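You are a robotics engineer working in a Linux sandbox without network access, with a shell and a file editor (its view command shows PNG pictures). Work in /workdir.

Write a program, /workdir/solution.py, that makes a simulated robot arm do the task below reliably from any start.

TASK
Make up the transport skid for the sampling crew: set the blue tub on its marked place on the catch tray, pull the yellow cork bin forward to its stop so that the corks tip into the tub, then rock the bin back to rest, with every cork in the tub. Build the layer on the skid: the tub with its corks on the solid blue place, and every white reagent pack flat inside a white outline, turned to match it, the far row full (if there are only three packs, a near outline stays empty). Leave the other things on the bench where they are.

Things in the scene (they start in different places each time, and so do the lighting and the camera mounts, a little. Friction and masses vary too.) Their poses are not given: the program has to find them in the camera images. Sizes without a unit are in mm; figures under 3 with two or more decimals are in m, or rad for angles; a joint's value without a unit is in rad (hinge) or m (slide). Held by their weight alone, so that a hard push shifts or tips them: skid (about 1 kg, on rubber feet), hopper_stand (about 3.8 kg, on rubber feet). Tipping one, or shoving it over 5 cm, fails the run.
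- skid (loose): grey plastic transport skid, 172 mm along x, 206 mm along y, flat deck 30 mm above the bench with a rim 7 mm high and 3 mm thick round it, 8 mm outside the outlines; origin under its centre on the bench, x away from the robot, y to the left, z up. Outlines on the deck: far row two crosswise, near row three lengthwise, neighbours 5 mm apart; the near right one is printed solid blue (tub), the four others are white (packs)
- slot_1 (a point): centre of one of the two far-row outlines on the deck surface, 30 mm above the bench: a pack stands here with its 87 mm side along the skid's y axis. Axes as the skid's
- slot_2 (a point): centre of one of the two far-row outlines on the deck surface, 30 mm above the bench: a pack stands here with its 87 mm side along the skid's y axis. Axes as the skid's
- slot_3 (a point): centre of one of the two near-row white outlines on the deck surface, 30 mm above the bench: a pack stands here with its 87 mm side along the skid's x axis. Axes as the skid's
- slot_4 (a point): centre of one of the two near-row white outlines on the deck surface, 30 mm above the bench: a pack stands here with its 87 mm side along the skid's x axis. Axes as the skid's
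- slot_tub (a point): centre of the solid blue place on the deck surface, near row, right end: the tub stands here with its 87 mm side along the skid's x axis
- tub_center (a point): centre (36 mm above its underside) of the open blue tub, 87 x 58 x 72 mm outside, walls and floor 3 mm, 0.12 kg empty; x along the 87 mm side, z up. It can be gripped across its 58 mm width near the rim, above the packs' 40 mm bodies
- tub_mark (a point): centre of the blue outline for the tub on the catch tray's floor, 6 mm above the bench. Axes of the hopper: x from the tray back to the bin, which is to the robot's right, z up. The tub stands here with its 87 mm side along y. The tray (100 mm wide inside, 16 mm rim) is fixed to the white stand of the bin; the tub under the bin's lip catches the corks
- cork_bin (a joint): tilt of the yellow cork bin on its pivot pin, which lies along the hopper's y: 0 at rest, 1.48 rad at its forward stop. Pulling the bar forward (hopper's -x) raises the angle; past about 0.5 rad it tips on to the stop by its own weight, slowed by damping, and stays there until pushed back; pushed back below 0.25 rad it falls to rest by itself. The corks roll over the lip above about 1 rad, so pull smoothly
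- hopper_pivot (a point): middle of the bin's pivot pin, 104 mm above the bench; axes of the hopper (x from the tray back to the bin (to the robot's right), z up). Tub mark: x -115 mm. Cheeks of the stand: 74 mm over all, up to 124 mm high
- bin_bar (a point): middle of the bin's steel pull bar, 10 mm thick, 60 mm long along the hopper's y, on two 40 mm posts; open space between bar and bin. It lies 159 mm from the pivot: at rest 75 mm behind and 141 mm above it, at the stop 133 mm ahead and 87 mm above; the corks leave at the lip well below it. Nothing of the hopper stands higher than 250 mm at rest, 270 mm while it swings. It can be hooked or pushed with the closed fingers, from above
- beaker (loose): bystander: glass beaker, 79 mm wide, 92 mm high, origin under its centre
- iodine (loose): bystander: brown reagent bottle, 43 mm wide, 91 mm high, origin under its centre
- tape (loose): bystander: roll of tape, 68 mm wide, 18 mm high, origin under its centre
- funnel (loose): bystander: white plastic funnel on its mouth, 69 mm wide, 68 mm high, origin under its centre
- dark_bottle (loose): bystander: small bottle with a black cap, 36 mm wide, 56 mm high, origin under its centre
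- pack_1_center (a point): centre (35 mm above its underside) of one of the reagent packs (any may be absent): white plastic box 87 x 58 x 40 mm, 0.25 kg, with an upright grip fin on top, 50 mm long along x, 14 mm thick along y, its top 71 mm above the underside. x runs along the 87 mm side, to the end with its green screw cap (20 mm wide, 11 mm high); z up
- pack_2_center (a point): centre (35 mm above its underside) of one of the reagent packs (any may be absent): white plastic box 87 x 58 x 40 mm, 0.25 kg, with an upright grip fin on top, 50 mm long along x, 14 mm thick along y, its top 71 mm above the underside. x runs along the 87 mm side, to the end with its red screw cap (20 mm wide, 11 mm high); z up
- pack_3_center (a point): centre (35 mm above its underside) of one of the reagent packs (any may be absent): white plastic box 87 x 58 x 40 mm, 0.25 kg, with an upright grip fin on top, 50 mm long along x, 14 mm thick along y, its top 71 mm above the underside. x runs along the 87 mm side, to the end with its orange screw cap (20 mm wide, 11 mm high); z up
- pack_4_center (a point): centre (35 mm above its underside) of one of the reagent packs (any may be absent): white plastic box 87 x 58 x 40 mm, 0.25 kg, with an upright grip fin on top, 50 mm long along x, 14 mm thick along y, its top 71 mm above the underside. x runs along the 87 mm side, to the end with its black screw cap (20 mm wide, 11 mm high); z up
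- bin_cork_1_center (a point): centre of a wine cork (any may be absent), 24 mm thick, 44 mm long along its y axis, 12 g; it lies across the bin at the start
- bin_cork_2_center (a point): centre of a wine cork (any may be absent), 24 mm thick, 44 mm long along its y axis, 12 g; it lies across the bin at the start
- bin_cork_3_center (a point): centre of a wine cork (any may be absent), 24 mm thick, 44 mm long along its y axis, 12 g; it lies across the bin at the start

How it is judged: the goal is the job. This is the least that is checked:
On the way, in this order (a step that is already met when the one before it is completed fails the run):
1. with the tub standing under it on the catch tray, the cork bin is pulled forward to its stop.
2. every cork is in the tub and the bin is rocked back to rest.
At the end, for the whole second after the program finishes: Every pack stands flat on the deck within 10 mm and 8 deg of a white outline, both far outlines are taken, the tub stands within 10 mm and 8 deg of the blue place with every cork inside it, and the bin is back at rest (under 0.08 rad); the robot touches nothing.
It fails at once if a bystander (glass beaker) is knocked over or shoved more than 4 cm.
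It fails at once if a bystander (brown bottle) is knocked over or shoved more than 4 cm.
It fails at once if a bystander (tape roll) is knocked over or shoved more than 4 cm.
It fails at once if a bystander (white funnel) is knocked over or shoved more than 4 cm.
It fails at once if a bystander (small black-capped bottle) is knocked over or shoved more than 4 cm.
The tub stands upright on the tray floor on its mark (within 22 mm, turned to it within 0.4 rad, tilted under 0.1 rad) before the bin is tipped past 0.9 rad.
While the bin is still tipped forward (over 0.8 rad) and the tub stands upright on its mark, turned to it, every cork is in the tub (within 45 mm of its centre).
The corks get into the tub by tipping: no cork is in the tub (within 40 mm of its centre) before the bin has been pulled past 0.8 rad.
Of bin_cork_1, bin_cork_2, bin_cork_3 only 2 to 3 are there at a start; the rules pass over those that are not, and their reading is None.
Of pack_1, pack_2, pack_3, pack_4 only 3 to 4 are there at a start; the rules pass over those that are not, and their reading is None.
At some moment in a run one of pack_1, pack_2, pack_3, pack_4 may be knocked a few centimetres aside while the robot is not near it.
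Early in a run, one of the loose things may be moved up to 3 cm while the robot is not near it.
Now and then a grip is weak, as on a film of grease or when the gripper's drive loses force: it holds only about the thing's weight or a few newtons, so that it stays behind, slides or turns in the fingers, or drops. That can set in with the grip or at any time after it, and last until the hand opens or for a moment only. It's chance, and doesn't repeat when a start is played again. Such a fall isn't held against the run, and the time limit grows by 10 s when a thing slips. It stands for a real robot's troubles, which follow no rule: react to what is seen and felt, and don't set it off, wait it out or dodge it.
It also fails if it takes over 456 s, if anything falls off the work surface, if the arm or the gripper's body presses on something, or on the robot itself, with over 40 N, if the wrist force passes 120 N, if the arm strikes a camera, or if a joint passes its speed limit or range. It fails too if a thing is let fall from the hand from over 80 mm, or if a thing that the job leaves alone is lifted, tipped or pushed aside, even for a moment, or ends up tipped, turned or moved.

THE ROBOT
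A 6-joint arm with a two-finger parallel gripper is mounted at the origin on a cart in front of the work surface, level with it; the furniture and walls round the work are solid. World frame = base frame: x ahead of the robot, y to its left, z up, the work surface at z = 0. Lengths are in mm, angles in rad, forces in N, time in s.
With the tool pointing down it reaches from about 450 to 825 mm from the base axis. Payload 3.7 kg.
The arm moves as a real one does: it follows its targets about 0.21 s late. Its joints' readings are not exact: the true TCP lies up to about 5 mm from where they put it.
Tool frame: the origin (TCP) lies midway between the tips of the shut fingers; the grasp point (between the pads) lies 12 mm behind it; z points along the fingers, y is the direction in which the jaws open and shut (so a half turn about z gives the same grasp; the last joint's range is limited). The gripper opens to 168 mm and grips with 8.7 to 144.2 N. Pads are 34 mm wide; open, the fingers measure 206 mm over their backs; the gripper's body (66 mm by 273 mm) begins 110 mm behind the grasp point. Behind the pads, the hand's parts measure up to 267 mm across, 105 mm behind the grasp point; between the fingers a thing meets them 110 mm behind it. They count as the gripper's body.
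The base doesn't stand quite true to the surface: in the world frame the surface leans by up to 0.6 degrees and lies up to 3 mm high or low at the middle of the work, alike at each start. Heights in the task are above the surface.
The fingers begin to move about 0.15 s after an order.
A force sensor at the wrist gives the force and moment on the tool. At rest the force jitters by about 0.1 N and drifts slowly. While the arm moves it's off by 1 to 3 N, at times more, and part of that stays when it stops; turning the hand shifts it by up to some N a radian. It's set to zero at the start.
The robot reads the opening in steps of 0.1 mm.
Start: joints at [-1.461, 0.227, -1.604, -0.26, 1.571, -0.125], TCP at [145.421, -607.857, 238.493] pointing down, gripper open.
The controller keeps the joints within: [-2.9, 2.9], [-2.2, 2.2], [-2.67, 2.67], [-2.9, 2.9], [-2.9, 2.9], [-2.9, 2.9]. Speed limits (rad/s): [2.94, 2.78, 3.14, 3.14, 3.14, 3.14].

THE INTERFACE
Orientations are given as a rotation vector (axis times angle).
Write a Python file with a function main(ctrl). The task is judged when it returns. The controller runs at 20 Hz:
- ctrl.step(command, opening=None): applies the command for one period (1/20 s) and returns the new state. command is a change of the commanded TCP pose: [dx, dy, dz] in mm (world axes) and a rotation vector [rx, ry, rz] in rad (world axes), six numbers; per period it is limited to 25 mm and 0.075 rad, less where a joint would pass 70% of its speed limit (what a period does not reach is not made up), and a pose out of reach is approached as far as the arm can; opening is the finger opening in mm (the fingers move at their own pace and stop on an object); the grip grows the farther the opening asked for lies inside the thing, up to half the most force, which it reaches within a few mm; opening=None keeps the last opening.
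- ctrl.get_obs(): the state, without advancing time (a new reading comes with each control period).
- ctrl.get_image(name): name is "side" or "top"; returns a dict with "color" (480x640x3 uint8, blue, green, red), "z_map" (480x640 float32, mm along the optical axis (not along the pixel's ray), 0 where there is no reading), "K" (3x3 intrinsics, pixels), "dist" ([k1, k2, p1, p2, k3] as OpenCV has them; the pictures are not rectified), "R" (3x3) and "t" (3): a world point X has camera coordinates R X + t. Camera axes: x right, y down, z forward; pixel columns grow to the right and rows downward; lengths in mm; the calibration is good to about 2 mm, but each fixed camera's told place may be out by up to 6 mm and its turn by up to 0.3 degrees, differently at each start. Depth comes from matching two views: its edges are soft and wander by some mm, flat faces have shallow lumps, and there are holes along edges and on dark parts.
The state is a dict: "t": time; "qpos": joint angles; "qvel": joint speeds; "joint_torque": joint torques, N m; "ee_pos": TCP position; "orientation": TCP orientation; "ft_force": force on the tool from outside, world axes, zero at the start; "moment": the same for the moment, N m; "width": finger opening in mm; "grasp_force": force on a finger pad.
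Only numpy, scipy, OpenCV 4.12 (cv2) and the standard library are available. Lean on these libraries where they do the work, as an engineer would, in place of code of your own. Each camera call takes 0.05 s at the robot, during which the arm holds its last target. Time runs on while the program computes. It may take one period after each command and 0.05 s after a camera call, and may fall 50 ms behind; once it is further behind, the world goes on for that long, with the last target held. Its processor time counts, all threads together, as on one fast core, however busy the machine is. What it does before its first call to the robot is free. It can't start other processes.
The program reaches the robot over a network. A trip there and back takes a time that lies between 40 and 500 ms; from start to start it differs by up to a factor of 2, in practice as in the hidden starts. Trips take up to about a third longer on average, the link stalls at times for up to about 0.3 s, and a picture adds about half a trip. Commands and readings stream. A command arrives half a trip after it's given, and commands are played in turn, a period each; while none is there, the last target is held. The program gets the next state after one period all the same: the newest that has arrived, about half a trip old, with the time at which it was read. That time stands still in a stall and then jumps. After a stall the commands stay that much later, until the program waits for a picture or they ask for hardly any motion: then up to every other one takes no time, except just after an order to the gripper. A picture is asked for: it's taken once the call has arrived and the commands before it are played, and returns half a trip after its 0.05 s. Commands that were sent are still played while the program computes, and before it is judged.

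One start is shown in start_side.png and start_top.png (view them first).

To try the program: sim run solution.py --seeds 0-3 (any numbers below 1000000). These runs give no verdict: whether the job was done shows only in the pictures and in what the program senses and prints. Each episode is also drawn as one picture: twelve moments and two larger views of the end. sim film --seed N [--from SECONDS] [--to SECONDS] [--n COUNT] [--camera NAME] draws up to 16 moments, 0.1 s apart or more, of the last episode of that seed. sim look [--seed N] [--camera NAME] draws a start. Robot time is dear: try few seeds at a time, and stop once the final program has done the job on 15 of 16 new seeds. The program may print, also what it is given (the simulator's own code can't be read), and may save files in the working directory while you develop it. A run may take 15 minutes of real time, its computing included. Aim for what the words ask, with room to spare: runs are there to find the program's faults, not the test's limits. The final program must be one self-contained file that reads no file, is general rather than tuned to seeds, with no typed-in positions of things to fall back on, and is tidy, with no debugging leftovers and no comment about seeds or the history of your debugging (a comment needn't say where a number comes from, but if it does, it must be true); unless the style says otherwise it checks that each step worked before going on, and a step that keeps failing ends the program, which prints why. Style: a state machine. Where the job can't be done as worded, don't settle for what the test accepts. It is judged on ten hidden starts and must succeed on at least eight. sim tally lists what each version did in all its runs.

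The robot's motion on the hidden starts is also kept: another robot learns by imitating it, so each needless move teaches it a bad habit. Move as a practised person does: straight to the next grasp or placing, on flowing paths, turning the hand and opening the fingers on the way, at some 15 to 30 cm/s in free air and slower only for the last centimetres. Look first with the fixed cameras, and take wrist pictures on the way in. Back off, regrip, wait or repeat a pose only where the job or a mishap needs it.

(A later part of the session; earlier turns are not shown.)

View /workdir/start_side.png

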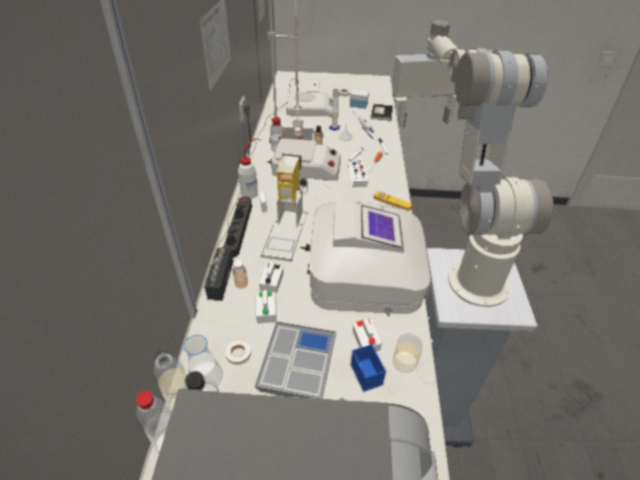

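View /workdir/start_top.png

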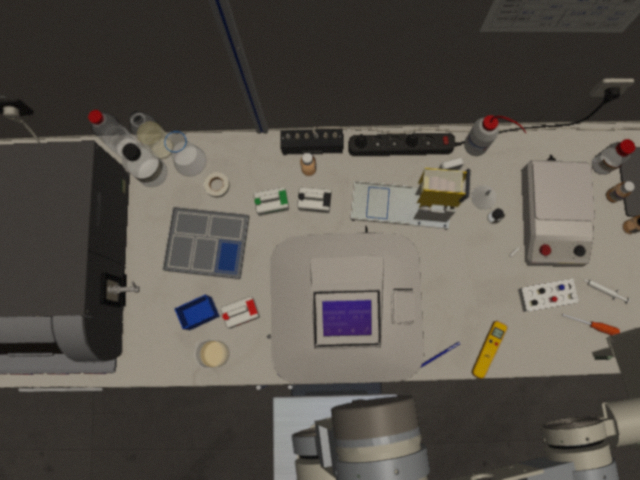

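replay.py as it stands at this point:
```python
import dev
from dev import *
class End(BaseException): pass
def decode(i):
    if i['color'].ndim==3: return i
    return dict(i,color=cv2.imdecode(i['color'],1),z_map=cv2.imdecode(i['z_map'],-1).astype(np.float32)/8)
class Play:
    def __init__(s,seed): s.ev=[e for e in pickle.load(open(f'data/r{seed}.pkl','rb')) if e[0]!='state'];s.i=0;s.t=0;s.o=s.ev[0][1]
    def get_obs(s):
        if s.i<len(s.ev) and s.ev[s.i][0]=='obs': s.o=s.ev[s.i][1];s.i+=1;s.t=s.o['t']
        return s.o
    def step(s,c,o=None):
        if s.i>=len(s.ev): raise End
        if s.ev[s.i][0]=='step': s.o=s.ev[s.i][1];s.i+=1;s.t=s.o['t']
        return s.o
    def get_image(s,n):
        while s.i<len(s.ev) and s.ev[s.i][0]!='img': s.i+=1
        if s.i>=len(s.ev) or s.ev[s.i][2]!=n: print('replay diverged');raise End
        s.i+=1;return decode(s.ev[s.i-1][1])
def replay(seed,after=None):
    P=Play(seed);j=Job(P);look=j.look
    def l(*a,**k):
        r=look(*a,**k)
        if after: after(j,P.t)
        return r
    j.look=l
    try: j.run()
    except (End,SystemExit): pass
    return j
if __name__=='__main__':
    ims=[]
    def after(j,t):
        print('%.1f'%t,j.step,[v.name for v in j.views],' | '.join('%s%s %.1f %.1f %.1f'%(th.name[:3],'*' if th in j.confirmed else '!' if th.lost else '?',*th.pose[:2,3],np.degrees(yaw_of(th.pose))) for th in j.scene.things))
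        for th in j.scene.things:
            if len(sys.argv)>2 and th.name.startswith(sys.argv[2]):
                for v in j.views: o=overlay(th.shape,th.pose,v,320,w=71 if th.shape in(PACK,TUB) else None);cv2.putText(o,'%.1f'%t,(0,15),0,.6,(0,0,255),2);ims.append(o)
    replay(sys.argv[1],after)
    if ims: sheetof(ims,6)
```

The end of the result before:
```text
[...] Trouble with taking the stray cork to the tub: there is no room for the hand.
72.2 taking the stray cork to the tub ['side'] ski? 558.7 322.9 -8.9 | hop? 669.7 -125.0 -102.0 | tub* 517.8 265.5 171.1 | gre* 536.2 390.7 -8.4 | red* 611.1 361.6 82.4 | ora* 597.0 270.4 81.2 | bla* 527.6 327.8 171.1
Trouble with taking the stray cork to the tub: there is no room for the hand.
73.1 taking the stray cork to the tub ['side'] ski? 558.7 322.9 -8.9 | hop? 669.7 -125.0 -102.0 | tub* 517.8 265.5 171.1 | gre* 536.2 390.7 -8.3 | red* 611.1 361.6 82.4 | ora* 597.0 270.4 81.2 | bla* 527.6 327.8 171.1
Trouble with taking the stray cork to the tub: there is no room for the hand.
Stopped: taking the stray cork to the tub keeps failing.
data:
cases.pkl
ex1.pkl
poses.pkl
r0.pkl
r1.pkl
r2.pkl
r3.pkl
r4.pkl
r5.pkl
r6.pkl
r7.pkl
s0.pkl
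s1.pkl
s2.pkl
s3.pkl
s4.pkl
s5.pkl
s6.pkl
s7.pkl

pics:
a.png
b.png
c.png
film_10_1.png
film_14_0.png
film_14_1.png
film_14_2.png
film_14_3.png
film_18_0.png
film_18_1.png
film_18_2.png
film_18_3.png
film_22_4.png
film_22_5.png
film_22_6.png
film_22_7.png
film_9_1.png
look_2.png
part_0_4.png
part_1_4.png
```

```bash
cd /workdir && cat > t20.py <<'E'
from replay import *
import io,contextlib
for seed in sys.argv[1:]:
    rec=[]
    def after(j,t): rec.append((t,j.step,list(j.views),j.scene.tub.pose.copy(),j.calibration.errors.copy(),j.transfer,j.scene.hopper.pose.copy()))
    with contextlib.redirect_stdout(io.StringIO()): j=replay(seed,after)
    ev=pickle.load(open(f'data/r{seed}.pkl','rb'))
    grips=[e[1] for e in ev if e[0]=='step' and e[1]['grasp_force']>40 and abs(e[1]['width']-87)<3]
    q=np.array(grips[0]['qpos']);tg=grips[0]['t']
    cal=j.calibration;final=cal.errors.copy()
    before=[r for r in rec if r[0]<tg][-1];hover=[r for r in rec if r[0]>tg][0];nxt=[r for r in rec if r[0]>tg][1]
    print('seed',seed,'grip t',tg)
    for nm,err in(('then',before[4]),('hover',hover[4]),('final',final)):
        cal.errors=err.copy();cal.cameras.clear()
        T=cal.tool(q)
        out=[]
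        for v in list(j.scene.first_views.values())+before[2]:
            f=fit(TUB,before[3],[v]);out.append('%s %s v%.2f m%.2f s%.2f'%(v.name,(f.pose-T)[:2,3],f.visible,f.misfit,f.solid))
        print(' ',nm,'tool',T[:3,3],*out)
        v=hover[2][0];H=cal.tool(v.q)@hover[5].in_hand
        f=fit(TUB,H,[v],slack=(10,10,2,.01,.01,.01));print('     held',v.name,(np.linalg.inv(H)@f.pose)[:3,3],'v%.2f m%.2f s%.2f'%(f.visible,f.misfit,f.solid),np.sqrt(np.diag(f.covariance))[:3])
    print('   placed rel. to aim, tub frame',(np.linalg.inv(hover[3])@nxt[3])[:3,3], 'hopper frame',(np.linalg.inv(nxt[6])@nxt[3])[:3,3])
E
python3 t20.py 4 5 7
```

```text
seed 4 grip t 6.825
  then tool [ 523.58 -322.97   51.06] top [0.05 0.68] v1.00 m0.20 s0.99 side [-0.91  1.79] v0.45 m0.11 s0.97 top [-0.02  0.51] v0.93 m0.19 s0.98
     held side [ 4.45  8.48 -0.32] v0.77 m0.25 s0.99 [1.75 1.87 1.37]
  hover tool [ 522.46 -322.27   51.07] top [1.03 1.18] v1.00 m0.20 s0.99 side [0.28 2.47] v0.45 m0.11 s0.96 top [0.99 0.99] v0.93 m0.19 s0.98
     held side [ 3.22  7.04 -0.18] v0.78 m0.25 s0.99 [1.74 1.87 1.37]
  final tool [ 520.5  -321.19   51.51] top [ 2.69 -0.01] v1.00 m0.20 s1.00 side [1.82 3.37] v0.45 m0.11 s0.95 top [ 2.67 -0.2 ] v0.93 m0.20 s0.96
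     held side [ 1.72  5.4  -0.12] v0.77 m0.25 s0.98 [1.77 1.87 1.38]
   placed rel. to aim, tub frame [  1.46   6.01 -38.06] hopper frame [ 6.01 -1.46  6.  ]
seed 5 grip t 18.2833
  then tool [657.48 177.5   51.25] top [-0.37  0.46] v1.00 m0.16 s0.99 side [-0.64 -0.79] v0.96 m0.25 s0.99 top [-0.38  0.5 ] v1.00 m0.16 s0.99
     held side [-4.8   2.26  0.56] v0.81 m0.27 s0.98 [2.02 1.85 1.46]
  hover tool [657.05 177.6   51.17] top [0.22 0.4 ] v1.00 m0.16 s0.99 side [ 0.14 -1.  ] v0.96 m0.25 s0.99 top [0.22 0.46] v1.00 m0.16 s0.99
     held side [-4.15  2.08  0.52] v0.81 m0.27 s0.98 [2.   1.83 1.44]
  final tool [655.91 177.68  52.42] top [1.14 0.26] v1.00 m0.16 s0.99 side [ 1.28 -0.11] v0.95 m0.24 s0.99 top [1.14 0.32] v1.00 m0.16 s0.99
     held side [-3.92  3.36  0.38] v0.80 m0.26 s0.98 [1.93 1.79 1.4 ]
   placed rel. to aim, tub frame [ -0.66   1.68 -38.25] hopper frame [-1.68 -0.66  6.  ]
seed 7 grip t 17.4833
  then tool [681.11 160.49  57.22] top [-0.33  0.46] v1.00 m0.17 s0.95 side [-1.08 -0.2 ] v1.00 m0.24 s1.00 top [-0.32  0.5 ] v1.00 m0.16 s0.93
     held side [ 3.34 -1.6   0.02] v0.88 m0.28 s0.99 [2.05 1.69 1.4 ]
  hover tool [681.03 160.32  57.24] top [-0.23  0.57] v1.00 m0.17 s0.95 side [-0.97 -0.14] v1.00 m0.24 s1.00 top [-0.24  0.58] v1.00 m0.17 s0.92
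     held side [ 3.2  -1.69 -0.04] v0.88 m0.28 s0.99 [2.03 1.68 1.38]
  final tool [680.81 160.48  57.97] top [ 0.11 -0.02] v1.00 m0.17 s0.93 side [-0.7   0.03] v1.00 m0.24 s1.00 top [ 0.13 -0.01] v1.00 m0.17 s0.91
     held side [ 3.34 -2.12 -0.06] v0.88 m0.28 s0.99 [2.02 1.67 1.37]
   placed rel. to aim, tub frame [ -0.05  -1.42 -38.22] hopper frame [-1.42  0.05  6.  ]
```

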